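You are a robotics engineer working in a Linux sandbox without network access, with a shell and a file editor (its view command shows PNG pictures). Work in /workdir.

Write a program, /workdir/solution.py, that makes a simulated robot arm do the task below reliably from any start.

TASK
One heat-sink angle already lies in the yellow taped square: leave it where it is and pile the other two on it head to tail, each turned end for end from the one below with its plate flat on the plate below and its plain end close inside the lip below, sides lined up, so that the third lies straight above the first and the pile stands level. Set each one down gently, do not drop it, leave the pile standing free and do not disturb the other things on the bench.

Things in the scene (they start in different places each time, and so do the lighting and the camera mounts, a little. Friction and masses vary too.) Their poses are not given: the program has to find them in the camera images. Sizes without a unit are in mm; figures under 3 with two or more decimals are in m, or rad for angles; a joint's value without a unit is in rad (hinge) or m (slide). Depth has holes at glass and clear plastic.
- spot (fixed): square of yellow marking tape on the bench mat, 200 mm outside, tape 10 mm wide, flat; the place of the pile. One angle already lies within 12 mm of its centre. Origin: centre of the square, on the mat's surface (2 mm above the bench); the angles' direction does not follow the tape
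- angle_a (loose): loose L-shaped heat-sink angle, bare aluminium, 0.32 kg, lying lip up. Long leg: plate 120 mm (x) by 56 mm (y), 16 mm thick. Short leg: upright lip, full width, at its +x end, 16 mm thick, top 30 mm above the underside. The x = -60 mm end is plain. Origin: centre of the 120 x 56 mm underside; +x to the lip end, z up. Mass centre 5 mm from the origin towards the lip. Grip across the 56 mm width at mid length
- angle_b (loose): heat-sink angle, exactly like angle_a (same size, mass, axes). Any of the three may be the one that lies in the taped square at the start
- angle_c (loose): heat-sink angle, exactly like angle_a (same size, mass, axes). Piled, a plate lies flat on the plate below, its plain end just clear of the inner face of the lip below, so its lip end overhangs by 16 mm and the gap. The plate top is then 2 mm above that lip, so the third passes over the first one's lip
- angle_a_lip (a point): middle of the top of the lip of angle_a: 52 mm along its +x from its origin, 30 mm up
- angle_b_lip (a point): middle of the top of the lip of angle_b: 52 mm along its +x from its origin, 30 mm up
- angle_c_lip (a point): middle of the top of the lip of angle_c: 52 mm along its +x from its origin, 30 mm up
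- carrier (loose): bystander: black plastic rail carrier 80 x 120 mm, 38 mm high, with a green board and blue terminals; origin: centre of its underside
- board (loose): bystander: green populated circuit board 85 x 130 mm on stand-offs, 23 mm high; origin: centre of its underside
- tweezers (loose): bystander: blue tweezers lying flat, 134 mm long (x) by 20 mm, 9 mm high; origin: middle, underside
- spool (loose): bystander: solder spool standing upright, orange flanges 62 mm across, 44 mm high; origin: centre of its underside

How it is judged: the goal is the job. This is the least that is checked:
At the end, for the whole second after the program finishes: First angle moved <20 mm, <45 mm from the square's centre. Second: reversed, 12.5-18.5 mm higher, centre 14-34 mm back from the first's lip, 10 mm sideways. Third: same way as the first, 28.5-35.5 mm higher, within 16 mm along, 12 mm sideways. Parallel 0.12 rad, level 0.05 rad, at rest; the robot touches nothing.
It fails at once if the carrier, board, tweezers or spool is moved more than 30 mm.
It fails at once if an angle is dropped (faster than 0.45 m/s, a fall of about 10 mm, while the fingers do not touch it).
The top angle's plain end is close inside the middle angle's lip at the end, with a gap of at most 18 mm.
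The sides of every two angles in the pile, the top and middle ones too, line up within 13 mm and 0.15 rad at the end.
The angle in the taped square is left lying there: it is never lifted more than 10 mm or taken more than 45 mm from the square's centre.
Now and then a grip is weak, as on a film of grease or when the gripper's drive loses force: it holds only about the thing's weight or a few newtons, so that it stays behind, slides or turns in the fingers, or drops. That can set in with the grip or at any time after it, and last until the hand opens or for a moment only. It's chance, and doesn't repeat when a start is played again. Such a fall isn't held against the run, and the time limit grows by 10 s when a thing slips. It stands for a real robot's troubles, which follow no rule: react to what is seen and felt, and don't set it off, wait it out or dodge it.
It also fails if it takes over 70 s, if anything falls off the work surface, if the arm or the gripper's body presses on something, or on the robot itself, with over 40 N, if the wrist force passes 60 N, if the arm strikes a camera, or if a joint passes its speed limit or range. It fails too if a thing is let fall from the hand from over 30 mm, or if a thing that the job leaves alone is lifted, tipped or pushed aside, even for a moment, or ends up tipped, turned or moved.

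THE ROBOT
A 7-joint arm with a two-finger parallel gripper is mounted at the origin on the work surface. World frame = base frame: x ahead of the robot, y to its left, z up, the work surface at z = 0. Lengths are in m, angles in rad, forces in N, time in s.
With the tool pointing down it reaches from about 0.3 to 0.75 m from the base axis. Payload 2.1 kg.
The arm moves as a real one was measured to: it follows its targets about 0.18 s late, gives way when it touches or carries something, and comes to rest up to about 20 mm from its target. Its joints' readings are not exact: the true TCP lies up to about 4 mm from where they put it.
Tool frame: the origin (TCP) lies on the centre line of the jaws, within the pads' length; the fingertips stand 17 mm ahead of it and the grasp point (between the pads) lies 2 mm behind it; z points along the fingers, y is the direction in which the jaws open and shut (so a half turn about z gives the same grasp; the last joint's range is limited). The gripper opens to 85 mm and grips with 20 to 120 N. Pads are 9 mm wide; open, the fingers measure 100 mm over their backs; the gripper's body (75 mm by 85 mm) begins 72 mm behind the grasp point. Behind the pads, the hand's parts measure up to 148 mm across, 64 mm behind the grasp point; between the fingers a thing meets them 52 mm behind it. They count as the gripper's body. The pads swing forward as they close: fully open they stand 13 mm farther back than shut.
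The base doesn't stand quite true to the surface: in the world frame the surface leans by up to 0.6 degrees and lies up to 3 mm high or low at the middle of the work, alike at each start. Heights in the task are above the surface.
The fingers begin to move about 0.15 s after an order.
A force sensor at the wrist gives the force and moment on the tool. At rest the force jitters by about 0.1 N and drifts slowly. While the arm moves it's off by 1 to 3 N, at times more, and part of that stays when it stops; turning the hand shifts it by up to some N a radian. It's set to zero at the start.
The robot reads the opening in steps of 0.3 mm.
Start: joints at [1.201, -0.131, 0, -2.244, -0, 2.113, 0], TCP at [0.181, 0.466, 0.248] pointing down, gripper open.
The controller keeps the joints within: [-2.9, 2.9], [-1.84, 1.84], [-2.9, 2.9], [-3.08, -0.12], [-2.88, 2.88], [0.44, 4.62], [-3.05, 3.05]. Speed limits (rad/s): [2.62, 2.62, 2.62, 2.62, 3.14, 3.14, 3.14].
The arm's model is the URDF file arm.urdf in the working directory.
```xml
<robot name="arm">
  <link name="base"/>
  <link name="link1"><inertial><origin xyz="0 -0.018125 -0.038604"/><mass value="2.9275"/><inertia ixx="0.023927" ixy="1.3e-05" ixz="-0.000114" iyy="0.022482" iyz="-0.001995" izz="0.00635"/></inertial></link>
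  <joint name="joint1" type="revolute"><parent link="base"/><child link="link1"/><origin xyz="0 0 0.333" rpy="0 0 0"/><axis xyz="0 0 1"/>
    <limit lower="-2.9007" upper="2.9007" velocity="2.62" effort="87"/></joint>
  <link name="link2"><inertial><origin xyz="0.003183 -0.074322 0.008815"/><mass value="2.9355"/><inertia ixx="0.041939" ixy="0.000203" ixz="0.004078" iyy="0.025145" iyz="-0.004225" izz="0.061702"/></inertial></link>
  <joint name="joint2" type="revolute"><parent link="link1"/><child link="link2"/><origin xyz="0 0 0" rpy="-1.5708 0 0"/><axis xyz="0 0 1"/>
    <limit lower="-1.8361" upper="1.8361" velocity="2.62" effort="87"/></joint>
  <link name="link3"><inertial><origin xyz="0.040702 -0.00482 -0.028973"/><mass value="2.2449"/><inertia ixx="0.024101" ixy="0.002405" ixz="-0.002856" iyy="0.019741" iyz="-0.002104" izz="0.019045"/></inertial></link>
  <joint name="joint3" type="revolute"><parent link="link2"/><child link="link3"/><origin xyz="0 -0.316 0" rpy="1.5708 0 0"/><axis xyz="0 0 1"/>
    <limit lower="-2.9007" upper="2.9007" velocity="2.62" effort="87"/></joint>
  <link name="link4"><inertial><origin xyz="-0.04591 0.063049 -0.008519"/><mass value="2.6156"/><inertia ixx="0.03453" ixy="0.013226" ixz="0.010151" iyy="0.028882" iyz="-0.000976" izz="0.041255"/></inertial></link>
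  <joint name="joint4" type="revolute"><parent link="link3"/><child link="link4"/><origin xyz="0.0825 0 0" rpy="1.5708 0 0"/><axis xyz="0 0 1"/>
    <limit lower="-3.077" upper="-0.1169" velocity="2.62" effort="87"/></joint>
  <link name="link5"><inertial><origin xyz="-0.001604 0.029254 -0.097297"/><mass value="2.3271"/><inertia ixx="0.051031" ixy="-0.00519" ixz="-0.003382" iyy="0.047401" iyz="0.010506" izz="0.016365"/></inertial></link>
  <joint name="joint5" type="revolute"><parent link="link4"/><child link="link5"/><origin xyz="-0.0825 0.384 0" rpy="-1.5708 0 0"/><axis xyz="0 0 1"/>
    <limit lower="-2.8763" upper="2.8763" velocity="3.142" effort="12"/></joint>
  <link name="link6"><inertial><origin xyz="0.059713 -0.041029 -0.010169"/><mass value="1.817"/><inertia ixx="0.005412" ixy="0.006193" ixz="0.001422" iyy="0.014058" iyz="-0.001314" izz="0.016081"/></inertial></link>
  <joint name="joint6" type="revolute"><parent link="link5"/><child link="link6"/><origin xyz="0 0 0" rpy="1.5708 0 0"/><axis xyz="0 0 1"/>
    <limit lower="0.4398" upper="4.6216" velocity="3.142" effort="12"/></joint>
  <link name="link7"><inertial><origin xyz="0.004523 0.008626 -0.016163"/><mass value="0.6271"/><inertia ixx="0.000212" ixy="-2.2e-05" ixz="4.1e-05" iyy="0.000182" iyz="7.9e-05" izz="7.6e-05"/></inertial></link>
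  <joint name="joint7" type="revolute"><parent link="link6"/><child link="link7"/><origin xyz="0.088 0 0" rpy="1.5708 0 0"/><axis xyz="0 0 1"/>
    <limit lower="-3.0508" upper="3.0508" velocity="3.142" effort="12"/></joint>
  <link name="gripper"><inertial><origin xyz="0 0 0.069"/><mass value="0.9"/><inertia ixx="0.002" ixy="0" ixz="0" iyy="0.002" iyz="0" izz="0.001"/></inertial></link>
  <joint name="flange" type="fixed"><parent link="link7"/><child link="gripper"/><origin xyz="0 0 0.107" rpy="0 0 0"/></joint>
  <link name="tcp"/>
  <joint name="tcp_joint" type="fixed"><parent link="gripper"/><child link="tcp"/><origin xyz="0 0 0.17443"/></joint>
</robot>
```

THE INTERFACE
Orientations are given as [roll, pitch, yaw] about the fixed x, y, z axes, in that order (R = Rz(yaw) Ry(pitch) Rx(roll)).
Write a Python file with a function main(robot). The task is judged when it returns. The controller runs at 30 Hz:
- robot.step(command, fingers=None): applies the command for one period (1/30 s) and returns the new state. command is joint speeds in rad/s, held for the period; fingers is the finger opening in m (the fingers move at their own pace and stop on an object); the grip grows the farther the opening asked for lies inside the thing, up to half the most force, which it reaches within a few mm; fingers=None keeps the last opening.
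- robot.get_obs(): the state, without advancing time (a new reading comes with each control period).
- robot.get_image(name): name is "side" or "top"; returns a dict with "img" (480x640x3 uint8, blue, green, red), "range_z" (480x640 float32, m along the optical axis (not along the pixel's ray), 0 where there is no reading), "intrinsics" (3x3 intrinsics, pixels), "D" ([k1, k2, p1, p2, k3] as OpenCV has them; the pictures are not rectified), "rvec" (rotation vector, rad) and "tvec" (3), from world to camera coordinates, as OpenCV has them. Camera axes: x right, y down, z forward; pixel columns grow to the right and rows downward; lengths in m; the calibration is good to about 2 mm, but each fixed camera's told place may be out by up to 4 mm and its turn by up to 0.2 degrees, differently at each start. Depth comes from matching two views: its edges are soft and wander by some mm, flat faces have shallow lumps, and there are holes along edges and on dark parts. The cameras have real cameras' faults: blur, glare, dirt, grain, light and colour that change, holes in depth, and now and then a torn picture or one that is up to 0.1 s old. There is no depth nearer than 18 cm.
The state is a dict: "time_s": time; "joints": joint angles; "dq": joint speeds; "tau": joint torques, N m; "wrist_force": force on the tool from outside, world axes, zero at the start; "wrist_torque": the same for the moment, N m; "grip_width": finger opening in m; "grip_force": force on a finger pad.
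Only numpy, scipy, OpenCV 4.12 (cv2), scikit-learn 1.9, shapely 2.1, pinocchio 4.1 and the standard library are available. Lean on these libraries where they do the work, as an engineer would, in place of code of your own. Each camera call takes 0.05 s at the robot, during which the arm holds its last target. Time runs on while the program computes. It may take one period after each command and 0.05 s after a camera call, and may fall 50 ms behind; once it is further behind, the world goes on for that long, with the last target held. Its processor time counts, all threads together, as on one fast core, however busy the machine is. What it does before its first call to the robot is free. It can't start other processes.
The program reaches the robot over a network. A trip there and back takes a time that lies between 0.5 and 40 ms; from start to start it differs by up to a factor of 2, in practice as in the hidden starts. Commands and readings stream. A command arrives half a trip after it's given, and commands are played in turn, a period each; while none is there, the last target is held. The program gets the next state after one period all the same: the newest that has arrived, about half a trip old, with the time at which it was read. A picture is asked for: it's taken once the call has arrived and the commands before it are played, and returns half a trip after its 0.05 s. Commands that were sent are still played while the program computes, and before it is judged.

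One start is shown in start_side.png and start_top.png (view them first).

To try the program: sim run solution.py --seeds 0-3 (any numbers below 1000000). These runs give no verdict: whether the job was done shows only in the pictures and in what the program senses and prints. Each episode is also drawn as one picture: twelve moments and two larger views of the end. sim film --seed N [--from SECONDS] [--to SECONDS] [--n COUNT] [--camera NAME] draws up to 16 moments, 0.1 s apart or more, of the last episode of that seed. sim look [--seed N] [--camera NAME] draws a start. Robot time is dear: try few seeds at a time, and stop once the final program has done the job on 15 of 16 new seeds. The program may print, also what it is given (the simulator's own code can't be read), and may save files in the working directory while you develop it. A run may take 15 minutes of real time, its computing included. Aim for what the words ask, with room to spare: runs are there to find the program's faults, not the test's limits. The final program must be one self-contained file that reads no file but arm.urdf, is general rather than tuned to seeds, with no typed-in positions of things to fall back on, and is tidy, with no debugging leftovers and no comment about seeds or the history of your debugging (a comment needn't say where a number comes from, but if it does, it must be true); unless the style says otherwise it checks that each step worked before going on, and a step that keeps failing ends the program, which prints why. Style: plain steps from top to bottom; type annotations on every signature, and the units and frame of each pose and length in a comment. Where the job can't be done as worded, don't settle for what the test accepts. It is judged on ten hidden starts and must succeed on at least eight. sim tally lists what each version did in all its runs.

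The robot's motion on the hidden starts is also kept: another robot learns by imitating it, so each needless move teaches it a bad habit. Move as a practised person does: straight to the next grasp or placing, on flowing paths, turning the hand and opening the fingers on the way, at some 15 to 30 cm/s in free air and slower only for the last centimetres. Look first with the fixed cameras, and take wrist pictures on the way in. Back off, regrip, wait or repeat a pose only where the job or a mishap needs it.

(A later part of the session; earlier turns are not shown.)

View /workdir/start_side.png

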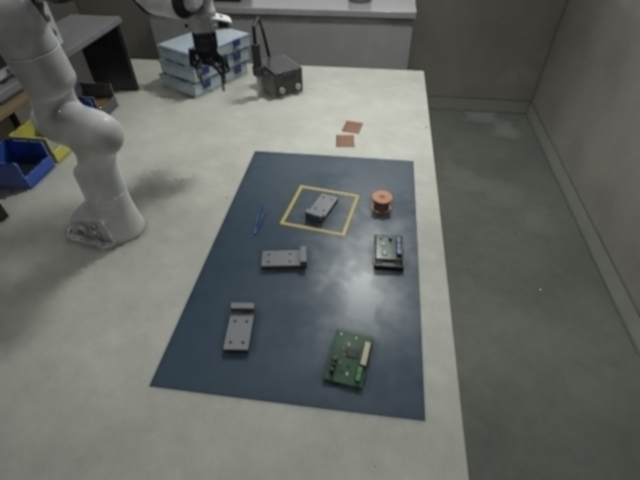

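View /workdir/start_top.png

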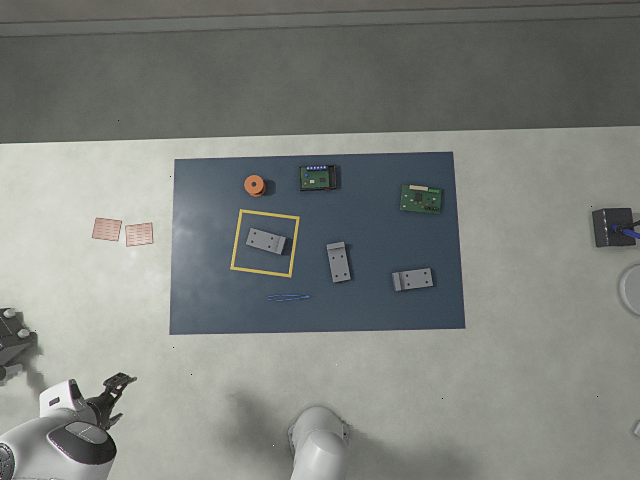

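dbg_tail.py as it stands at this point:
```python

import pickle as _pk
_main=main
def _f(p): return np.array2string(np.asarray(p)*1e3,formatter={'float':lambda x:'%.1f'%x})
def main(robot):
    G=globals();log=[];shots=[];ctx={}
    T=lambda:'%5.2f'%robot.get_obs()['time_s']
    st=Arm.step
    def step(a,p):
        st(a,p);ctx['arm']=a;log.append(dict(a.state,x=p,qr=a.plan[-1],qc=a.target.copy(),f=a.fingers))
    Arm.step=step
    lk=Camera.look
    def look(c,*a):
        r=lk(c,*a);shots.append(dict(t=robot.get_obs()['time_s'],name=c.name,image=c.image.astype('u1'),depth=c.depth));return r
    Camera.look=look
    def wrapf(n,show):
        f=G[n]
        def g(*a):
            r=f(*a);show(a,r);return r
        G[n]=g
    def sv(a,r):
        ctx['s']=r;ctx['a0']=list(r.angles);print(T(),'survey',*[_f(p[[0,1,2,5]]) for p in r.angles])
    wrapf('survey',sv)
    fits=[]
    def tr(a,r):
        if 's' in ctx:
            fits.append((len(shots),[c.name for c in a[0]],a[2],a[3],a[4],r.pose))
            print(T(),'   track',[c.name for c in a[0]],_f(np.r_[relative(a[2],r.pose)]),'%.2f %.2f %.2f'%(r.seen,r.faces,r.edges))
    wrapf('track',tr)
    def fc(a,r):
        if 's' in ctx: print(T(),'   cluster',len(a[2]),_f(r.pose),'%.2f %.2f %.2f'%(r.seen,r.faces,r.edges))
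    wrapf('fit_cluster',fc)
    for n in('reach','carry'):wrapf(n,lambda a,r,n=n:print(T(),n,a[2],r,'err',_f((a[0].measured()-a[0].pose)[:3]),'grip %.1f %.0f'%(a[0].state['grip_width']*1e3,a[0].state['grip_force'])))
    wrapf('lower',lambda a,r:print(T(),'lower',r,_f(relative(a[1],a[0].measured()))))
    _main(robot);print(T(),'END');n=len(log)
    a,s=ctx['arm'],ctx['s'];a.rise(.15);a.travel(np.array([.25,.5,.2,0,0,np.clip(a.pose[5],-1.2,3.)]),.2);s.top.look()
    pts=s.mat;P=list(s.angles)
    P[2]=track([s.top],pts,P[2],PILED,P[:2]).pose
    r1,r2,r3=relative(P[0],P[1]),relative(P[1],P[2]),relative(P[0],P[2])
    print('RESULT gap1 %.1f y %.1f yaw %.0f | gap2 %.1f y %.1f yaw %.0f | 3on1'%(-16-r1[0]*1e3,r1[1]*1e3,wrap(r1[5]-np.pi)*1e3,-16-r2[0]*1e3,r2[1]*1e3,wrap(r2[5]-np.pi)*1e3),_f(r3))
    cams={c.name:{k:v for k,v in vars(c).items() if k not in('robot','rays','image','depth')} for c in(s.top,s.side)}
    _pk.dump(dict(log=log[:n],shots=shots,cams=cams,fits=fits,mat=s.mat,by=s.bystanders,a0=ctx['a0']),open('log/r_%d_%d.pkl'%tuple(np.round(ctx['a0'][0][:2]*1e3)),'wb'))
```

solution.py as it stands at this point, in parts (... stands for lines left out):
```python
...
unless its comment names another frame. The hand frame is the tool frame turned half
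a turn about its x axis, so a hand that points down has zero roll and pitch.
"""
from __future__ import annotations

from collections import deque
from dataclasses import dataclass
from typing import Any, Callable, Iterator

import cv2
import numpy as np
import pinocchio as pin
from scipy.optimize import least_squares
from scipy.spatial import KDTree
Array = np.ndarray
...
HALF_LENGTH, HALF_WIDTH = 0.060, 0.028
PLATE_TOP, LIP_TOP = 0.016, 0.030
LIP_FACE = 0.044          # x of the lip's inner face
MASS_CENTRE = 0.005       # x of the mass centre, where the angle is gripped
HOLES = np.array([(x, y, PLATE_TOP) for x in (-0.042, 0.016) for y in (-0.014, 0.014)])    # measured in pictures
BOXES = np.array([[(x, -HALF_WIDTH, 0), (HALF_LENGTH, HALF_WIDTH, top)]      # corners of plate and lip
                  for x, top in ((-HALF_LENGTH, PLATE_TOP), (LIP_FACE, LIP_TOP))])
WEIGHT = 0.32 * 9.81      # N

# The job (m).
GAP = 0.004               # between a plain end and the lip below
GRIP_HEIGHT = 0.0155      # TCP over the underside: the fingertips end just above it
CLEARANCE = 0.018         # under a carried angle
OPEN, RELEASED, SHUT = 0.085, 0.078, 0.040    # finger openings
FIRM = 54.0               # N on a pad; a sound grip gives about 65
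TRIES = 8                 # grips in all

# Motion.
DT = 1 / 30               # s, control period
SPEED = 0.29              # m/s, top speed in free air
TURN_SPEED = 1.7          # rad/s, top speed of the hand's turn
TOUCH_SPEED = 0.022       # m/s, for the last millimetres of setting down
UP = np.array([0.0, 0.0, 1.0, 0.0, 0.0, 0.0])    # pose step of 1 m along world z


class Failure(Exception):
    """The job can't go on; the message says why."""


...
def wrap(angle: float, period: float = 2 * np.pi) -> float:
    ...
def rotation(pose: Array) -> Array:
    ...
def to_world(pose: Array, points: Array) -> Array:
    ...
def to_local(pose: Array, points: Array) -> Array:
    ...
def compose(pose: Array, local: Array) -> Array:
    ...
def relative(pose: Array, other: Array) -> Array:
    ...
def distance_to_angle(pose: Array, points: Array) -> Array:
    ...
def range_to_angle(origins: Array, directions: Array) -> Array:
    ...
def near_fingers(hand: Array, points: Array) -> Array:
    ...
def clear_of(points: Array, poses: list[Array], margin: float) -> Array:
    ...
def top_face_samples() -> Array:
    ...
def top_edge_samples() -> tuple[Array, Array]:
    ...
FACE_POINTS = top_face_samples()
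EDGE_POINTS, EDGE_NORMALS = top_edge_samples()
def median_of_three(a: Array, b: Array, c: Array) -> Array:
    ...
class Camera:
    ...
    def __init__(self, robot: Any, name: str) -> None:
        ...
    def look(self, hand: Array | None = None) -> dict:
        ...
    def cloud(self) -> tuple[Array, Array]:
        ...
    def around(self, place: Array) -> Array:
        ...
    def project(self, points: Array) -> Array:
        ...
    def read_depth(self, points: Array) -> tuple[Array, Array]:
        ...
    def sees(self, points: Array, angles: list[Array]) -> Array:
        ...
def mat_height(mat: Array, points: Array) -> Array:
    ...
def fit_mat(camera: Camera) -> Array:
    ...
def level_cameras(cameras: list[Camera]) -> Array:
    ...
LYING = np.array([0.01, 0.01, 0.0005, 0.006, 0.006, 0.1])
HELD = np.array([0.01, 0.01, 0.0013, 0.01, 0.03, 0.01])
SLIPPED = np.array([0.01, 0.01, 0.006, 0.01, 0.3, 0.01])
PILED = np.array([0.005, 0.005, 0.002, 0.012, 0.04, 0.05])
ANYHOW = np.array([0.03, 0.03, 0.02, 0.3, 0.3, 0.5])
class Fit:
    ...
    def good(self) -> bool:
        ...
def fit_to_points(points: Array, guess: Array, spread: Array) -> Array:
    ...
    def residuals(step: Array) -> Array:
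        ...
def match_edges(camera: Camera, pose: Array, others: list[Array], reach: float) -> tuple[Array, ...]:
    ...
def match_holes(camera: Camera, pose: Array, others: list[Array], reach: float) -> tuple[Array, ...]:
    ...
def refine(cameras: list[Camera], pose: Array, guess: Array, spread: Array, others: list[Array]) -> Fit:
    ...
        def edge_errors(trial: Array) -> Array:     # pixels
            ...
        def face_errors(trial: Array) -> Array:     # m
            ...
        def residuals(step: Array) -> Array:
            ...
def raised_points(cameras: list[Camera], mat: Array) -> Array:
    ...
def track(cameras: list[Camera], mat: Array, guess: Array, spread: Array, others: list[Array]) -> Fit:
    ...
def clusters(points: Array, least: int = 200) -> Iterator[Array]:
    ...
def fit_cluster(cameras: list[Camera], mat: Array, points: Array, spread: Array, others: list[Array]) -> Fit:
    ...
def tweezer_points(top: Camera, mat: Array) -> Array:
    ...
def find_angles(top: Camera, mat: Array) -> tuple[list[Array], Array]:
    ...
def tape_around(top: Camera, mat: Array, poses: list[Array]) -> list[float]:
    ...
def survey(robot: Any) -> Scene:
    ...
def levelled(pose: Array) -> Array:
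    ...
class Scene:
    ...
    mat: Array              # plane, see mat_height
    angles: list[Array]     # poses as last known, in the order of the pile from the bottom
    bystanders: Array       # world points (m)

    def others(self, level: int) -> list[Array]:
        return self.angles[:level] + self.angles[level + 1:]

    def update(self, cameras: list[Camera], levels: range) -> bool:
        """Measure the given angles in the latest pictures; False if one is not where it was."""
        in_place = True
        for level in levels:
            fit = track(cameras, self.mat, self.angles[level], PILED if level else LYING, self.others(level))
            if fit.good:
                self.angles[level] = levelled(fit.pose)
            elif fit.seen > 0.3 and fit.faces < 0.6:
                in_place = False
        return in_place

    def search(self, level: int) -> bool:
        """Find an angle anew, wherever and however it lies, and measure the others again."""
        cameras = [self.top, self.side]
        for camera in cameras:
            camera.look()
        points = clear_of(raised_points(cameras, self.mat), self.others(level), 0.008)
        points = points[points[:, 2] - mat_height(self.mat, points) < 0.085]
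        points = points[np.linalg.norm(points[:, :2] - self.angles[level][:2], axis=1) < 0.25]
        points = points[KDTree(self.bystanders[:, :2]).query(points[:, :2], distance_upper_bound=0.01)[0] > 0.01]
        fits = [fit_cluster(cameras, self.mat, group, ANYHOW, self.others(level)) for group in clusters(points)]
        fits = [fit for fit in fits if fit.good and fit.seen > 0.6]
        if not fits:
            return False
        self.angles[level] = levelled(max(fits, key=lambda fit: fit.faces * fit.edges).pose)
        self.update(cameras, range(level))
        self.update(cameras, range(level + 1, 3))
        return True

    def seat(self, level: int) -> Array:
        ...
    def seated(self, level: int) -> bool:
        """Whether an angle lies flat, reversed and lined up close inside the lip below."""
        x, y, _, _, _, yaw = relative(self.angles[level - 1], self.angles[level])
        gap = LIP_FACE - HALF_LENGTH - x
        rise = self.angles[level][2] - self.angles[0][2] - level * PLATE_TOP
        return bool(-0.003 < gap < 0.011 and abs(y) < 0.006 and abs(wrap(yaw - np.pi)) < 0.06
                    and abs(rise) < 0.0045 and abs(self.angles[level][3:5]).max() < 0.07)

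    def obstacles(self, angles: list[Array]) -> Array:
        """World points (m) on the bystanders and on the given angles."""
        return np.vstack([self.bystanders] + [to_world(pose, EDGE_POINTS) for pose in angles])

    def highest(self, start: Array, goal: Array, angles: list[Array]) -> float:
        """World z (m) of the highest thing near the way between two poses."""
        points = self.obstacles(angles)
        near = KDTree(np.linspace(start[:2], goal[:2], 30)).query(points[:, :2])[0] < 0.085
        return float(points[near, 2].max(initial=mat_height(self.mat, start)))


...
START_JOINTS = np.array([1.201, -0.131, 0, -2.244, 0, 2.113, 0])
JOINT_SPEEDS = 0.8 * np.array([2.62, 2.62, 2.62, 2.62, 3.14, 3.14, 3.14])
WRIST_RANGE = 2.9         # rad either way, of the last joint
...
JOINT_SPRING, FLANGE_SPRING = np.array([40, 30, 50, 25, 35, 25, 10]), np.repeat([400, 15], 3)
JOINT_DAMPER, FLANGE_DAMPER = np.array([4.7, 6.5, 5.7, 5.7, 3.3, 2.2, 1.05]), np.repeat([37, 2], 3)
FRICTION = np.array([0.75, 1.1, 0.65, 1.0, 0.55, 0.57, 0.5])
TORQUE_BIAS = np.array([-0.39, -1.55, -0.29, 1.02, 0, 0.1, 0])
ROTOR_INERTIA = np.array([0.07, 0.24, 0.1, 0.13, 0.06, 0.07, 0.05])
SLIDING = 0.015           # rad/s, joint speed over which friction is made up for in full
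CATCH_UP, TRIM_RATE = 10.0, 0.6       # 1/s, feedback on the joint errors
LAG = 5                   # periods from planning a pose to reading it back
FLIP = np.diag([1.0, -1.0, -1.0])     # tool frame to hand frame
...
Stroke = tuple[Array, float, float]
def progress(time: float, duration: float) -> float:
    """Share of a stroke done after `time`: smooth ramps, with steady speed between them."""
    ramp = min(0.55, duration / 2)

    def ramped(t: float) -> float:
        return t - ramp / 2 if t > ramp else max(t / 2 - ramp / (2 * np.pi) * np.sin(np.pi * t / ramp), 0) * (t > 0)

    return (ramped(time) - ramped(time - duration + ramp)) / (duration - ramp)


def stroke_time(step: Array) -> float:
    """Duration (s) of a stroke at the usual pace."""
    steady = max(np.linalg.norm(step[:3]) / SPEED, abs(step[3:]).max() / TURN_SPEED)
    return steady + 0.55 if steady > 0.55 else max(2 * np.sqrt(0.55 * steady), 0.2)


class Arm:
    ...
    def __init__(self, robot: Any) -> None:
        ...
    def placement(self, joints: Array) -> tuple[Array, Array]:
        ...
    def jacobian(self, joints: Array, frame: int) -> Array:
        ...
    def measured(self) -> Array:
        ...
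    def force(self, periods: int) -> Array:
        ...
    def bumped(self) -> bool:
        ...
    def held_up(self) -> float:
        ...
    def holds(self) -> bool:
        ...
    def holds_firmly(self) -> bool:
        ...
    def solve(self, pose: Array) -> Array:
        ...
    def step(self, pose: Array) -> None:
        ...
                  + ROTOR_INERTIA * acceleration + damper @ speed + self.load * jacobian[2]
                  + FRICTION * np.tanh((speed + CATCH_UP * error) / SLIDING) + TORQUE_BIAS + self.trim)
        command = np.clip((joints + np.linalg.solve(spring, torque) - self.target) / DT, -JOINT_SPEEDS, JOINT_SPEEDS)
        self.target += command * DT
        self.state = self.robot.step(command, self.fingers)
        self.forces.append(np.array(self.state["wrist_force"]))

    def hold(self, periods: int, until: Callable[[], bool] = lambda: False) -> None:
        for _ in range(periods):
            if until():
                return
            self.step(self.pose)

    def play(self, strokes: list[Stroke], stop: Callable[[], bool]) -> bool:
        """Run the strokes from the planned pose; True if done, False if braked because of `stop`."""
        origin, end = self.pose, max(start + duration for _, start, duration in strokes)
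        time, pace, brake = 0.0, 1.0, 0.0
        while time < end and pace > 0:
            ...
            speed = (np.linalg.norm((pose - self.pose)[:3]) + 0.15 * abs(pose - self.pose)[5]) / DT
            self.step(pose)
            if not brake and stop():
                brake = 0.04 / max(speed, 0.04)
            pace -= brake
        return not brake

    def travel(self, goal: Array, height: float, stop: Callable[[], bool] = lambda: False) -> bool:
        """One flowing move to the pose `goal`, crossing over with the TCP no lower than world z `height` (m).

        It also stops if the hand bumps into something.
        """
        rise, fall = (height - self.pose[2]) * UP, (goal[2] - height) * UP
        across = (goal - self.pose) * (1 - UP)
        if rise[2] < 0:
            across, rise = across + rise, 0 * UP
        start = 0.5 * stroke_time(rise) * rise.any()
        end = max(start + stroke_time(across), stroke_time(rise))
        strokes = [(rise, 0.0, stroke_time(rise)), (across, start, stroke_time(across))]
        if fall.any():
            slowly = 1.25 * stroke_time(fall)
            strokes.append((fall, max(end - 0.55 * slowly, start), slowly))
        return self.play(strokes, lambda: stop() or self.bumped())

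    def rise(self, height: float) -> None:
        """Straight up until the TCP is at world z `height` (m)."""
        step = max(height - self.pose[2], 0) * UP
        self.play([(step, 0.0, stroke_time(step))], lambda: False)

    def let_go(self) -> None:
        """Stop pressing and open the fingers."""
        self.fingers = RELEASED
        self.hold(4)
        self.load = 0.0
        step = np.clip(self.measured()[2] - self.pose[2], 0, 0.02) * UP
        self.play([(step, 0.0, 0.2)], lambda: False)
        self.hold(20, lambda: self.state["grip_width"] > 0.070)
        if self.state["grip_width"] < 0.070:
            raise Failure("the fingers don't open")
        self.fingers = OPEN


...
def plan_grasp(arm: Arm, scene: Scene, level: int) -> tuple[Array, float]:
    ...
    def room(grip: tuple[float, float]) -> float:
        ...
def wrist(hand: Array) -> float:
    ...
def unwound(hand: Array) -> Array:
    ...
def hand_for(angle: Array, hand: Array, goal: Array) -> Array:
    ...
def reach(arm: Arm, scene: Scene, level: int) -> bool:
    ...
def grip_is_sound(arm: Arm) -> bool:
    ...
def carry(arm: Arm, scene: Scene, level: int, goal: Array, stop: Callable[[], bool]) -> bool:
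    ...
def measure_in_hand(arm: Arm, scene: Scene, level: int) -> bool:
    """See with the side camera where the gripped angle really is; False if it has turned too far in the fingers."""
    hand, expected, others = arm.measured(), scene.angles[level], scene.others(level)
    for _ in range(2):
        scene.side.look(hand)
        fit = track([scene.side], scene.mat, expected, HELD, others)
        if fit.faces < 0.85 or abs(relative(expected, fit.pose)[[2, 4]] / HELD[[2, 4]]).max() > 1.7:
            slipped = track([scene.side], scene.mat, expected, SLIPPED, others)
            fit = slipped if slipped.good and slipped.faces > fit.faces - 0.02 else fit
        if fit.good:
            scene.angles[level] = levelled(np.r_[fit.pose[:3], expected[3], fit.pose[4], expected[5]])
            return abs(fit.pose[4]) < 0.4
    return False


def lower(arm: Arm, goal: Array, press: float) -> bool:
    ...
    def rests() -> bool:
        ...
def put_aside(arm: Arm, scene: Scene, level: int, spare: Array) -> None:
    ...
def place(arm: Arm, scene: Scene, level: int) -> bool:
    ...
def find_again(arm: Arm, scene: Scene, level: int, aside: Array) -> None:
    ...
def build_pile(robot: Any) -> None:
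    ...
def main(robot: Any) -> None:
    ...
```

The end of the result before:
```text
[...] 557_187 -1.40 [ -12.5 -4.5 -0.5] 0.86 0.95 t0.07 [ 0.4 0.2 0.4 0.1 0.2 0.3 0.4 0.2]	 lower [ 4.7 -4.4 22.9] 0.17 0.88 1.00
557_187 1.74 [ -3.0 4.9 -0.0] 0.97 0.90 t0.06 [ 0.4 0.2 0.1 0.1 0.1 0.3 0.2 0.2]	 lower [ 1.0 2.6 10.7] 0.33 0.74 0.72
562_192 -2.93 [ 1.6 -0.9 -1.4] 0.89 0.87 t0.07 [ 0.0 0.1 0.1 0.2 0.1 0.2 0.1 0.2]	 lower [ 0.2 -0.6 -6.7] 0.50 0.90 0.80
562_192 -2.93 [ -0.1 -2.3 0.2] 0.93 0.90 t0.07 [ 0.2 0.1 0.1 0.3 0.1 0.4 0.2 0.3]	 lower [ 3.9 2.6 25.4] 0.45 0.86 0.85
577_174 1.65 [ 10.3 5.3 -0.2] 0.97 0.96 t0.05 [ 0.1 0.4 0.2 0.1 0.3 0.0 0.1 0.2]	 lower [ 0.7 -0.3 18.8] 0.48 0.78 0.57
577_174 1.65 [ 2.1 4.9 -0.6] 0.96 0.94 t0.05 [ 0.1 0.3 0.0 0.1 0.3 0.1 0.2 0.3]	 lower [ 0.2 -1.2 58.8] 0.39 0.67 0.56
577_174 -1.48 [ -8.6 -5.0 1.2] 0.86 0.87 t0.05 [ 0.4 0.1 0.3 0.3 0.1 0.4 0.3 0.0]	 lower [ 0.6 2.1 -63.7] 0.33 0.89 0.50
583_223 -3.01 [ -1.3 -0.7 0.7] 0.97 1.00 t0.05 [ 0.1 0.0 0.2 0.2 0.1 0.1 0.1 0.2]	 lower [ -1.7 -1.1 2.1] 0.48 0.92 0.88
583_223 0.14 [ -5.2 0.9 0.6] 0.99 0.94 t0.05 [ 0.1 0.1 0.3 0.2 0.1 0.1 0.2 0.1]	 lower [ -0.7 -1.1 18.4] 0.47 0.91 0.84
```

```bash
cd /workdir; python - <<'E'
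s=open('solution.py').read()
def rep(a,b):
    global s
    assert s.count(a)==1,(s.count(a),a)
    s=s.replace(a,b)
def between(a,b,new):
    global s
    i,j=s.index(a),s.index(b);s=s[:i]+new+s[j:]
rep('''            if fit.good:
                self.angles[level] = levelled(fit.pose)
            elif''','''            x, y, _, _, _, yaw = relative(self.angles[level], fit.pose)
            # Of a covered angle little more than the lip shows, which is enough to tell a clear shift.
            shifted = fit.seen > 0.04 and fit.faces > 0.65 and fit.edges > 0.6 and np.hypot(x, y) + 0.06 * abs(yaw) > 0.0045
            if fit.good or shifted:
                self.angles[level] = levelled(fit.pose)
            elif''')
rep("-0.003 < gap < 0.011 and abs(y) < 0.006 and abs(wrap(yaw - np.pi)) < 0.06","-0.003 < gap < 0.010 and abs(y) < 0.006 and abs(wrap(yaw - np.pi)) < 0.055")
between('    def let_go(','def main(','''    def let_go(self, opening: float = RELEASED) -> None:
        """Stop pressing and open the fingers to `opening` (m)."""
        self.fingers = opening
        self.hold(4)
        self.load = 0.0
        self.play([(np.clip(self.held_up(), 0, 0.03) * UP, 0.0, 0.2)], lambda: False)
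        if not self.hold(25, lambda: self.state["grip_width"] > opening - 0.008):
            raise Failure("the fingers don't open")


# ---------------------------------------------------------------- planning the hand's poses

def wrist(hand: Array) -> float:
    """How far (rad) the last joint is turned from its middle at a hand pose."""
    return wrap(hand[5] - np.arctan2(hand[1], hand[0]))


def unwound(hand: Array) -> Array:
    """The same hand pose, with the one yaw that the last joint can reach."""
    return np.r_[hand[:5], np.arctan2(hand[1], hand[0]) + wrist(hand)]


def hand_for(angle: Array, hand: Array, goal: Array) -> Array:
    """The hand pose that brings an angle to `goal`, given the poses of the angle and the hand that holds it."""
    return unwound(compose(goal, relative(angle, hand)))


def easier_grasp(arm: Arm, grip: Array, angle: Array, goal: Array) -> Array:
    """Of the two hand poses that give `grip` (angle frame), the one that takes an angle
    from the pose `angle` to `goal` with less turning."""
    options = []
    for half_turn in (0 * REVERSED, REVERSED):
        grasp, end = (unwound(compose(pose, grip + half_turn)) for pose in (angle, goal))
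        # At the end of the wrist's range the grasp may be a little askew: the jaws square the angle.
        askew = wrist(grasp) - np.clip(wrist(grasp), -WRIST_RANGE, WRIST_RANGE)
        grasp[5] -= askew
        turning = abs(grasp[5] - arm.pose[5]) + 2 * abs(end[5] - grasp[5])
        options.append(((abs(wrist(end)) > WRIST_RANGE, abs(askew), turning), grasp))
    return min(options, key=lambda option: option[0])[1]


def choose_grip(scene: Scene, level: int) -> tuple[Array, float, float]:
    """A grip across the plate, as near to the mass centre as there is room.

    Returns the hand's pose (angle frame), the finger opening and the room around the fingers (m).
    """
    options = []
    for shift in (0, -0.015, 0.015, -0.03, 0.03):
        for opening in (OPEN, 0.072):
            fingers = np.array([(MASS_CENTRE + shift + x, side * (opening / 2 + 0.004), z)
                                for x in (-0.008, 0.008) for side in (-1, 1) for z in (0.012, 0.025, 0.04)])
            room = min(scene.room(level, to_world(scene.angles[level], fingers)), 0.011)
            options.append((np.array([MASS_CENTRE + shift, 0, GRIP_HEIGHT, 0, 0, 0]), opening, room))
    return max(options, key=lambda option: option[2])


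# ---------------------------------------------------------------- the steps

def reach(arm: Arm, scene: Scene, grasp: Array, opening: float) -> bool:
    """Bring the hand to the pose `grasp`, opening it (m) on the way; False if it bumps into something."""
    arm.fingers = opening
    if np.linalg.norm((grasp - arm.pose) * [1, 1, 1, 0.1, 0.1, 0.1]) < 0.015:      # already around the angle
        return arm.travel(grasp, grasp[2])
    return arm.travel(grasp, max(scene.highest(arm.pose, grasp, scene.angles) + 0.03, grasp[2] + 0.045))


def carry(arm: Arm, scene: Scene, level: int, goal: Array, stop: Callable[[], bool]) -> bool:
    """Bring the gripped angle to just above the pose `goal`; False if stopped on the way."""
    hand = arm.measured()
    in_hand = relative(hand, scene.angles[level])
    in_hand[[1, 3, 5]] = 0, 0, np.pi * round(in_hand[5] / np.pi)       # the jaws centre and square it
    above = hand_for(compose(hand, in_hand), hand, goal)
    above[2] += scene.highest(hand, goal, scene.others(level)) + CLEARANCE - goal[2]
    arm.load = WEIGHT
    arrived = arm.travel(above, above[2], stop)
    arm.hold(LAG + 1)
    scene.angles[level] = compose(arm.measured(), in_hand)
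    return arrived


def measure_in_hand(arm: Arm, scene: Scene, level: int) -> bool:
    """See with the side camera where the gripped angle really is; False if it has turned too far in the fingers."""
    hand, expected, others = arm.measured(), scene.angles[level], scene.others(level)
    for _ in range(2):
        scene.side.look(hand)
        fit = track([scene.side], scene.mat, expected, HELD, others)
        if not fit.good or abs(relative(expected, fit.pose) / HELD)[[2, 4]].max() > 1.7:
            slipped = track([scene.side], scene.mat, fit.pose, SLIPPED, others)
            fit = slipped if slipped.good and slipped.faces > fit.faces - 0.02 else fit
        if fit.good:
            scene.angles[level] = levelled(np.r_[fit.pose[:3], expected[3], fit.pose[4], expected[5]])
            return abs(fit.pose[4]) < 0.4
    return False


def lower(arm: Arm, goal: Array, insist: bool = False) -> bool:
    """Go down to the hand pose `goal`, ever slower, until the angle is felt to rest.

    With `insist`, press on to lay a turned or slipped angle flat. True if the angle is still
    in the hand and did not come to rest far too high, as it does on a lip.
    """
    step = goal - arm.pose
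    hanging, free = arm.force(6)[2], arm.held_up()

    def rests() -> bool:
        support, give = arm.force(3)[2] - hanging, arm.held_up() - free
        if insist and arm.measured()[2] - goal[2] > 0.002:
            return support > 16
        # The force chatters on metal, so the soft arm's giving way counts too, at 800 N/m.
        return give > 0.0005 and support + 800 * give > 3.5

    duration = 1.4 * stroke_time(step[2] * UP)
    slow, beyond = np.clip(-step[2], 0, 0.015), 0.025     # m of slow descent above the goal, and past it
    strokes = [(step * (1 - UP), 0.0, max(0.55 * duration, stroke_time(step * (1 - UP)))),
               ((step[2] + slow) * UP, 0.1, duration),
               (-(slow + beyond) * UP, max(duration - 0.65, 0.1), (slow + beyond) / TOUCH_SPEED + RAMP)]
    touched = not arm.play(strokes, lambda: rests() or not arm.holds())
    return touched and arm.holds() and arm.measured()[2] - goal[2] < 0.008


def place(arm: Arm, scene: Scene, level: int) -> bool:
    """Carry the gripped angle to the pile and set it down; False if it is lost or must be gripped anew."""
    seat = scene.seat(level)
    for _ in range(3):
        arrived = carry(arm, scene, level, seat, lambda: not arm.holds_firmly())
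        if not ((arm.holds() if arrived else arm.holds_firmly()) and measure_in_hand(arm, scene, level)):
            return False
        if not arrived:
            print("felt a jolt on the way, but the grip holds; going on")
            continue
        hover, in_hand = arm.pose, relative(arm.measured(), scene.angles[level])
        if lower(arm, hand_for(scene.angles[level], arm.measured(), seat)):
            scene.angles[level] = seat
            return True
        if not arm.holds():
            return False
        print("the angle did not come down flat; trying a little farther from the lip")
        arm.rise(hover[2])
        scene.angles[level] = compose(arm.measured(), in_hand)
        seat = compose(seat, np.array([0.002, 0, 0, 0, 0, 0]))
    return False


def lay_aside(arm: Arm, scene: Scene, level: int, spare: Array) -> None:
    """Lay a badly gripped angle on the mat: right below if there is room, else at the pose `spare`."""
    spot = scene.angles[level] * [1, 1, 0, 0, 0, 1]
    spot[2] = mat_height(scene.mat, spot)
    if scene.room(level, to_world(spot, EDGE_POINTS)) < 0.03:
        spot = min((spare, spare + REVERSED),
                   key=lambda pose: abs(wrist(hand_for(scene.angles[level], arm.measured(), pose))))
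        if not carry(arm, scene, level, spot, lambda: not arm.holds()):
            return
    lower(arm, hand_for(scene.angles[level], arm.measured(), spot), insist=True)


def slide_clear(arm: Arm, scene: Scene, level: int) -> None:
    """Take by its lip an angle that has no room for the fingers beside it, and slide it into the open."""
    angle = scene.angles[level]
    goals = [angle + 0.04 * np.array([np.cos(way), np.sin(way), 0, 0, 0, 0]) for way in np.arange(12) * np.pi / 6]
    goal = max(goals, key=lambda pose: sum(scene.room(level, to_world(passed, EDGE_POINTS))
                                           for passed in np.linspace(angle, pose, 4)))
    grip = np.array([(LIP_FACE + HALF_LENGTH) / 2, 0, PLATE_TOP + 0.02, 0, 0, np.pi / 2])
    grasp = easier_grasp(arm, grip, angle, goal)
    if reach(arm, scene, grasp, LIP_OPEN):
        arm.fingers = 0.0
        if arm.hold(30, lambda: arm.state["grip_force"] > FIRM / 2):
            arm.play([(goal - angle, 0.0, 1.0)], arm.bumped)
            scene.angles[level] = goal
    arm.let_go(LIP_OPEN)


def find_again(arm: Arm, scene: Scene, level: int, aside: Array) -> None:
    """After a mishap, lift the hand and find the angle; go to the hand pose `aside` if the arm hides it."""
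    arm.rise(float(mat_height(scene.mat, arm.pose)) + 0.11)
    if scene.search(level):
        return
    arm.travel(aside, aside[2])
    if not (scene.search(level) or scene.search(level)):
        raise Failure(f"can't find angle {level + 1} lying lip up")


def pile_next(arm: Arm, scene: Scene, level: int, spare: Array) -> int | None:
    """One try to put an angle on the pile; `spare` is a free pose for it on the mat.

    Returns the level of an angle that has to be looked for after a mishap, if any.
    """
    name, angle = f"angle {level + 1}", scene.angles[level]

    # Reach for it.
    grip, opening, room = choose_grip(scene, level)
    if room < 0.007:
        print(f"no room to grip {name}; sliding it clear")
        slide_clear(arm, scene, level)
        return level
    grasp = easier_grasp(arm, grip, angle, scene.seat(level))
    if not reach(arm, scene, grasp, opening):
        print(f"bumped into something on the way to {name}")
        return level

    # Grip it. The arm is clear of the pile now, so check that while the fingers close.
    arm.fingers = SHUT
    arm.hold(LAG + 1)
    if level == 2:
        scene.top.look()
        if not (scene.update([scene.top], (1, 0)) and scene.seated(1)):
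            print("angle 2 lies badly; going back to it")
            arm.let_go()
            return 1
    arm.hold(20, arm.holds_firmly)
    arm.hold(2)
    if not arm.holds_firmly():
        missed = not arm.holds()
        print(f"missed {name}" if missed else f"weak grip on {name}; gripping anew")
        arm.let_go()
        return level if missed else None

    # Carry it over and set it down.
    if not place(arm, scene, level):
        if arm.holds() and np.linalg.norm(arm.pose[:2] - grasp[:2]) < 0.005:
            print(f"{name} slips as it is lifted; gripping anew")
            back = lower(arm, grasp, insist=True)
            scene.angles[level] = angle
            arm.let_go()
            return None if back else level
        if arm.holds():
            print(f"{name} sits badly in the fingers; laying it down")
            lay_aside(arm, scene, level, spare)
        else:
            print(f"{name} has slipped out of the fingers")
        arm.let_go()
        return level
    arm.let_go()

    # After the last angle, draw back and check it.
    if level == 2:
        arm.rise(arm.pose[2] + 0.08)
        scene.side.look()
        if not (scene.update([scene.side], (2,)) and scene.seated(2)):
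            print(f"{name} seems to lie badly")
            return level
    return None


def build_pile(robot: Any) -> None:
    arm = Arm(robot)
    scene = survey(robot)
    start_hand, start_angles = arm.pose, list(scene.angles)
    for _ in range(TRIES):
        level = 2 if scene.seated(1) else 1
        if level == 1 and np.linalg.norm(scene.angles[2][:2] - scene.angles[1][:2]) < 0.055:
            raise Failure("angle 2 has been knocked out of place under angle 3")
        lost = pile_next(arm, scene, level, start_angles[level])
        if lost is not None:
            find_again(arm, scene, lost, start_hand)
        if scene.seated(1) and scene.seated(2):
            return
    raise Failure(f"the pile is not right after {TRIES} tries")


''')
rep('''lambda: False) -> None:
        for _ in range(periods):
            if until():
                return
            self.step(self.pose)
''','''lambda: False) -> bool:
        """Keep the planned pose for some periods or `until` something holds; say whether it does."""
        for _ in range(periods):
            if until():
                break
            self.step(self.pose)
        return until()
''')
rep('''    def highest(self, start''','''    def room(self, level: int, points: Array) -> float:
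        """Least distance (m) of world points from everything but the given angle."""
        return float(min(KDTree(self.bystanders[:, :2]).query(points[:, :2])[0].min(),
                         *(distance_to_angle(other, points).min() for other in self.others(level))))

    def highest(self, start''')
between('    def obstacles(','    def room(','')
rep("points = self.obstacles(angles)","points = np.vstack([self.bystanders] + [to_world(pose, EDGE_POINTS) for pose in angles])")
rep("levels: range)","levels: Iterable[int])")
rep("Callable, Iterator","Callable, Iterable, Iterator")
rep('''        self.update(cameras, range(level))
        self.update(cameras, range(level + 1, 3))
''','''        self.update(cameras, [other for other in (2, 1, 0) if other != level])
''')
rep("OPEN, RELEASED, SHUT = 0.085, 0.078, 0.040    # finger openings","OPEN, RELEASED, SHUT = 0.085, 0.078, 0.040    # finger openings across the plate\nLIP_OPEN = 0.045          # finger opening across the lip")
rep("TRIES = 8                 # grips in all","TRIES = 9                 # for both angles together")
rep("UP = np.array([0.0, 0.0, 1.0, 0.0, 0.0, 0.0])    # pose step of 1 m along world z","""RAMP = 0.55               # s, to get up to speed
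UP = np.array([0.0, 0.0, 1.0, 0.0, 0.0, 0.0])            # pose step of 1 m along z
REVERSED = np.array([0.0, 0.0, 0.0, 0.0, 0.0, np.pi])    # pose step of half a turn about z""")
rep("min(0.55, duration / 2)","min(RAMP, duration / 2)")
rep("steady + 0.55 if steady > 0.55 else max(2 * np.sqrt(0.55 * steady), 0.2)","steady + RAMP if steady > RAMP else max(2 * np.sqrt(RAMP * steady), 0.2)")
rep('''        self.play([(step, 0.0, stroke_time(step))], lambda: False)
''','''        self.play([(step, 0.0, stroke_time(step))], lambda: False)
''')
open('solution.py','w').write(s)
E
sed -i "s/print(T(),n,a\[2\],r,/print(T(),n,r,/" dbg_tail.py
(cat solution.py; echo "DIST=(.09,.14);TICKS=6;WIDTH=.062"; cat inject.py dbg_tail.py) > dbg.py; rm log/r_*; sim run dbg.py --seeds 6,17,23-26 | grep -v drawn
```

```text
seed 6: ran (29.1 s, 0.78 s of it while the program computed)
  peaks (forces smoothed over 0.04 s; joint_speed as a share of its limit): {'wrist_N': 9.51, 'joint_speed': 0.42}
  printed:
     0.61 survey [562.0 192.3 -0.5 199.3] [585.7 -72.6 1.4 1394.1] [452.5 -242.0 2.6 -1321.4]
     3.91 reach True err [-1.0 -0.3 -0.2] grip 85.1 0
     5.01 carry False err [2.4 -1.0 4.6] grip 40.1 0
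    angle 2 has slipped out of the fingers
     6.43    cluster 815 [561.7 -69.3 1.8 15.1 4.6 1436.8] 1.00 0.98 1.00
     6.56    track ['top', 'side'] [-0.5 -0.4 0.3 0.0 -9.9 -4.8] 1.00 0.97 0.98
     6.62    track ['top', 'side'] [-0.1 -0.1 0.2 1.4 -0.5 -0.9] 1.00 0.99 0.90
     7.62 reach True err [-1.0 -0.3 -0.3] grip 85.1 0
    INJECT level 1 dist 0.124
     9.99 carry False err [2.3 1.4 6.0] grip 40.1 0
    angle 2 has slipped out of the fingers
    11.32    cluster 804 [552.3 108.4 -0.1 -35.7 7.9 2741.7] 1.00 0.95 0.98
    11.46    track ['top', 'side'] [0.1 0.1 0.1 3.7 -8.8 1.1] 1.00 0.97 0.99
    11.52    track ['top', 'side'] [1.4 0.8 -0.6 2.1 -1.3 -15.5] 0.99 0.98 0.98
    12.52 reach True err [-0.7 -0.3 0.2] grip 72.1 0
    14.28 carry True err [-0.4 0.4 -1.1] grip 52.8 65
    14.47    track ['side'] [0.5 -1.4 -0.8 -3.8 11.9 2.9] 0.56 0.95 0.90
    15.70 lower True [-0.2 0.6 -0.8 0.0 -0.3 -0.5]
    18.80 reach True err [-0.8 -0.4 1.1] grip 85.1 0
    19.18    track ['top'] [0.3 0.3 0.8 -0.0 12.9 7.8] 1.00 0.99 1.00
    19.25    track ['top'] [0.2 0.9 -0.0 0.1 0.2 -7.2] 0.06 0.92 1.00
    22.02 carry True err [0.3 0.8 -0.2] grip 52.8 66
    22.20    track ['side'] [0.5 0.5 -1.3 5.5 -8.1 -0.4] 0.56 0.96 0.82
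    23.40 lower True [0.4 0.9 0.5 0.1 -0.7 0.7]
    24.75    track ['side'] [1.1 2.2 -1.3 4.4 -3.8 -0.1] 1.00 0.99 0.88
    the pile stands
    24.75 END
    27.73    track ['top'] [-1.1 -0.9 1.5 -1.1 13.5 5.0] 1.00 0.99 1.00
    RESULT gap1 4.3 y -0.3 yaw 8 | gap2 4.3 y -1.4 yaw 1 | 3on1 [-0.0 1.2 32.2 -1.1 13.5 8.8]
seed 17: ran (25.9 s, 0.62 s of it while the program computed)
  peaks (forces smoothed over 0.04 s; joint_speed as a share of its limit): {'wrist_N': 9.67, 'joint_speed': 0.69}
  printed:
     0.62 survey [577.0 173.9 -0.3 -1494.9] [588.4 -77.3 1.3 -325.2] [457.0 -237.6 2.4 1585.5]
     3.96 reach True err [-0.5 -0.2 0.1] grip 85.1 0
     6.66 carry True err [-0.3 0.1 -0.6] grip 52.8 67
     6.83    track ['side'] [9.8 5.3 -0.0 -0.4 -12.3 0.6] 0.92 0.94 0.85
     8.03 lower True [0.1 0.2 -0.4 0.4 0.1 1.4]
    11.13 reach True err [-0.9 -0.2 1.2] grip 85.1 0
    11.51    track ['top'] [-1.0 0.1 -0.5 -1.0 4.8 3.5] 1.00 0.99 1.00
    11.57    track ['top'] [0.5 -0.9 0.0 0.1 -0.0 11.9] 0.06 0.92 1.00
    INJECT level 2 dist 0.131
    14.31 carry False err [2.0 0.7 5.0] grip 40.1 0
    angle 3 has slipped out of the fingers
    15.57    cluster 725 [526.3 92.6 0.9 5.7 1.0 -1102.1] 0.98 0.96 0.88
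    15.64    track ['top', 'side'] [2.6 -0.1 -0.5 -2.0 21.2 2.8] 1.00 0.97 0.90
    15.70    track ['top', 'side'] [0.2 -0.2 0.0 -0.3 -0.5 3.8] 0.06 0.92 1.00
    16.80 reach True err [-0.6 -0.3 -0.2] grip 72.1 0
    17.18    track ['top'] [-2.4 0.2 0.9 -1.6 7.8 6.2] 0.86 0.95 0.92
    17.23    track ['top'] [-0.1 -1.4 -0.0 0.0 0.0 -90.5] 0.00 0.80 1.00
    18.73 carry True err [-0.2 0.5 -0.2] grip 52.8 65
    18.90    track ['side'] [0.9 -5.1 -1.1 -1.6 -8.3 -4.5] 0.86 0.87 0.84
    20.10 lower True [-0.6 0.6 0.2 1.1 0.2 -1.0]
    21.44    track ['side'] [-0.8 0.9 -0.6 -2.3 -5.3 -16.2] 0.94 0.88 0.80
    the pile stands
    21.44 END
    24.55    track ['top'] [0.8 -0.3 0.5 2.2 -10.7 -4.9] 1.00 0.99 0.96
    RESULT gap1 3.1 y -0.2 yaw 12 | gap2 3.0 y -0.6 yaw -27 | 3on1 [-0.1 0.6 31.9 2.2 -10.7 -15.0]
seed 23: ran (25.13 s, 0.53 s of it while the program computed)
  peaks (forces smoothed over 0.04 s; joint_speed as a share of its limit): {'wrist_N': 9.42, 'joint_speed': 0.7}
  printed:
     0.57 survey [570.6 218.6 -0.2 -1678.5] [585.9 -55.7 1.6 -78.9] [453.1 -281.5 3.3 1177.6]
     3.84 reach True err [-0.6 -0.3 0.1] grip 85.1 0
    INJECT level 1 dist 0.112
     6.28 carry False err [1.6 0.9 4.9] grip 40.1 0
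    angle 2 has slipped out of the fingers
     7.59    cluster 856 [581.7 204.0 25.7 44.6 156.4 1490.5] 1.00 0.95 0.82
     7.72    track ['top', 'side'] [0.5 -1.2 -0.5 3.3 6.4 1.6] 1.00 1.00 0.97
     7.78    track ['top', 'side'] [-0.6 -0.5 -0.1 0.2 0.6 3.0] 0.02 0.83 0.93
     8.57 reach True err [-1.0 1.7 -0.4] grip 85.1 0
     9.97 carry True err [-0.1 -0.2 -0.4] grip 53.1 66
    10.15    track ['side'] [-0.9 6.7 1.4 3.6 4.7 -5.5] 0.92 0.94 0.97
    11.32 lower True [0.4 0.3 0.6 -0.6 -0.3 -1.0]
    14.75 reach True err [-1.0 -0.1 0.8] grip 85.1 0
    15.12    track ['top'] [2.6 -1.8 -0.1 -1.0 -2.9 -40.0] 1.00 0.98 0.96
    15.19    track ['top'] [-0.2 0.8 0.0 0.0 -0.2 -9.4] 0.06 0.83 1.00
    18.16 carry True err [-0.1 0.6 -0.6] grip 52.8 66
    18.33    track ['side'] [7.6 -4.9 0.2 -3.3 22.8 -0.6] 0.81 0.83 0.81
    19.50 lower True [-0.2 0.5 1.2 0.9 0.4 -2.8]
    20.84    track ['side'] [2.7 1.0 1.5 -4.3 -8.4 -1.8] 0.94 0.90 0.86
    the pile stands
    20.84 END
    23.78    track ['top'] [-3.6 -0.1 -1.1 0.9 -7.6 -8.4] 1.00 0.98 0.93
    RESULT gap1 6.6 y 1.8 yaw -40 | gap2 5.1 y -0.4 yaw 10 | 3on1 [-1.5 1.4 32.5 0.9 -7.6 -30.2]
seed 24: ran (25.13 s, 0.64 s of it while the program computed)
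  peaks (forces smoothed over 0.04 s; joint_speed as a share of its limit): {'wrist_N': 8.57, 'joint_speed': 0.47}
  printed:
     0.67 survey [531.7 196.7 -2.1 1284.7] [589.4 -30.8 -0.3 -1628.7] [552.1 -306.7 1.7 74.0]
     3.87 reach True err [-1.0 -0.3 0.2] grip 85.1 0
    INJECT level 1 dist 0.101
     5.93 carry False err [2.7 1.4 4.2] grip 40.1 0
    angle 2 has slipped out of the fingers
     7.33    cluster 1088 [531.6 119.8 11.2 -14.2 206.3 -1882.4] 1.00 0.92 0.87
     7.42    track ['top', 'side'] [-0.4 -0.4 -0.2 2.6 3.5 2.9] 1.00 0.99 1.00
     7.48    track ['top', 'side'] [0.1 -0.1 -0.1 0.5 1.5 -13.2] 0.32 0.79 0.87
     8.45 reach True err [-0.6 -0.4 0.2] grip 85.1 0
    10.08 carry True err [-0.2 1.2 -0.2] grip 53.1 65
    10.27    track ['side'] [3.1 -4.4 0.0 -0.6 -4.3 9.3] 0.64 0.89 0.96
    11.47 lower True [0.7 -0.1 1.0 -2.3 -1.4 -0.9]
    14.70 reach True err [-0.6 0.0 0.3] grip 85.1 0
    15.09    track ['top'] [-1.6 0.1 -0.2 -0.8 -9.3 26.7] 1.00 0.98 1.00
    15.17    track ['top'] [1.4 -0.2 0.0 0.1 -0.1 20.4] 0.06 0.92 1.00
    18.13 carry True err [0.1 0.0 -0.2] grip 52.8 67
    18.32    track ['side'] [2.1 4.5 0.1 0.6 4.6 1.7] 0.85 0.97 0.96
    19.52 lower True [0.8 -0.2 0.1 -0.5 -0.4 0.3]
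    20.87    track ['side'] [2.0 1.1 -0.6 4.4 22.1 17.2] 1.00 0.98 0.96
    the pile stands
    20.87 END
    23.78    track ['top'] [-0.8 -0.9 0.8 0.7 -5.1 -12.1] 1.00 0.98 1.00
    RESULT gap1 2.4 y -0.1 yaw 27 | gap2 4.2 y 0.0 yaw -8 | 3on1 [1.7 0.4 32.1 0.7 -5.1 18.4]
seed 25: stopped at 18.49 s: the program stopped with an error, or used up its computing time (18.49 s, 0.54 s of it while the program computed)
  peaks (forces smoothed over 0.04 s; joint_speed as a share of its limit): {'wrist_N': 9.93, 'joint_speed': 0.62}
  printed:
    Traceback (most recent call last):
      File "/workdir/dbg.py", line 1033, in main
        _main(robot);print(T(),'END');n=len(log)
        ~~~~~^^^^^^^
      File "/workdir/dbg.py", line 977, in main
        build_pile(robot)
        ~~~~~~~~~~^^^^^^^
      File "/workdir/dbg.py", line 967, in build_pile
        lost = pile_next(arm, scene, level, start_angles[level])
      File "/workdir/dbg.py", line 936, in pile_next
        back = lower(arm, grasp, insist=True)
    TypeError: main.<locals>.wrapf.<locals>.g() got an unexpected keyword argument 'insist'
     0.62 survey [506.7 156.9 -1.0 33.8] [522.7 -64.9 0.5 1707.7] [488.5 -253.6 1.3 -1277.7]
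     3.76 reach True err [-1.2 -0.2 0.4] grip 85.1 0
     6.16 carry True err [-0.4 0.4 -0.2] grip 52.8 67
     6.34    track ['side'] [-0.8 -2.5 -0.5 -2.7 4.5 2.0] 0.55 0.93 0.62
     7.54 lower True [0.2 -0.6 -0.3 0.2 -0.5 1.0]
    10.54 reach True err [-0.7 -0.3 0.6] grip 85.1 0
    10.92    track ['top'] [0.8 0.3 -0.3 -0.4 5.0 5.9] 1.00 0.99 1.00
    11.00    track ['top'] [0.5 0.4 0.0 -0.1 -0.3 -9.6] 0.06 0.92 1.00
    INJECT level 2 dist 0.091
    13.50 carry False err [1.9 1.3 4.7] grip 40.1 0
    angle 3 has slipped out of the fingers
    14.78    cluster 1341 [508.2 71.5 7.5 34.4 -116.1 -91.0] 1.00 0.92 0.79
    14.86    track ['top', 'side'] [-0.1 -3.5 0.4 -5.2 8.5 13.4] 1.00 0.93 0.93
    14.92    track ['top', 'side'] [2.6 -0.3 -0.1 0.7 0.2 63.1] 0.06 0.92 0.85
    17.72 reach True err [0.4 0.5 1.0] grip 72.1 0
    18.09    track ['top'] [1.0 0.5 1.0 -0.8 -7.8 8.5] 0.48 0.78 1.00
    18.09    track ['top'] [-2.5 1.6 0.0 -0.1 -0.2 -23.6] 0.06 0.92 1.00
    18.49 carry False err [0.8 0.4 0.4] grip 54.2 34
    angle 3 slips as it is lifted; gripping anew
seed 26: ran (26.17 s, 0.56 s of it while the program computed)
  peaks (forces smoothed over 0.04 s; joint_speed as a share of its limit): {'wrist_N': 9.01, 'joint_speed': 0.68}
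  printed:
     0.59 survey [552.5 181.3 -1.6 -1683.2] [568.9 -69.9 -0.4 -172.3] [552.9 -273.7 1.1 1440.3]
     3.86 reach True err [-0.6 -0.3 0.3] grip 85.1 0
     6.36 carry True err [-0.2 0.2 -0.7] grip 53.1 65
     6.53    track ['side'] [3.9 5.7 -0.3 -0.4 -7.4 6.1] 0.90 0.98 0.89
     7.77 lower True [0.4 0.0 -0.5 -0.8 -0.4 0.9]
    10.97 reach True err [-1.2 -0.4 0.5] grip 85.1 0
    11.34    track ['top'] [0.1 -1.7 0.2 1.2 -7.9 3.0] 1.00 0.98 1.00
    11.41    track ['top'] [0.2 1.9 0.0 0.2 -0.3 -26.8] 0.06 0.92 1.00
    INJECT level 2 dist 0.098
    14.34 carry False err [1.8 0.7 5.8] grip 40.1 0
    angle 3 has slipped out of the fingers
    15.59    cluster 1282 [533.3 48.2 -0.8 -24.0 7.1 -1975.2] 1.00 0.97 0.99
    15.64    track ['top', 'side'] [1.2 0.7 -0.1 4.4 20.2 0.7] 0.99 0.97 0.93
    15.71    track ['top', 'side'] [-0.2 -0.9 0.1 -0.5 -0.1 12.6] 0.06 0.92 0.82
    17.04 reach True err [-0.7 -0.5 -0.1] grip 85.1 0
    17.42    track ['top'] [-0.3 -0.4 0.4 1.2 -1.3 -7.9] 1.00 0.99 1.00
    17.48    track ['top'] [-0.3 1.5 0.0 0.2 -0.1 -23.4] 0.06 0.92 1.00
    19.14 carry True err [-0.2 0.2 -0.6] grip 52.8 66
    19.32    track ['side'] [-2.3 -5.0 -0.4 1.7 8.8 3.7] 0.77 0.90 0.78
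    20.48 lower True [-0.4 0.1 -0.1 -0.5 -0.2 -0.7]
    21.82    track ['side'] [0.0 0.8 0.2 -3.6 17.4 1.1] 0.94 0.92 0.77
    the pile stands
    21.82 END
    24.87    track ['top'] [0.9 0.2 -0.3 -0.9 0.9 -1.4] 1.00 0.99 1.00
    RESULT gap1 5.1 y 1.4 yaw -4 | gap2 6.0 y -0.3 yaw 2 | 3on1 [0.9 1.6 31.9 -0.9 0.9 -2.5]
6 run
```

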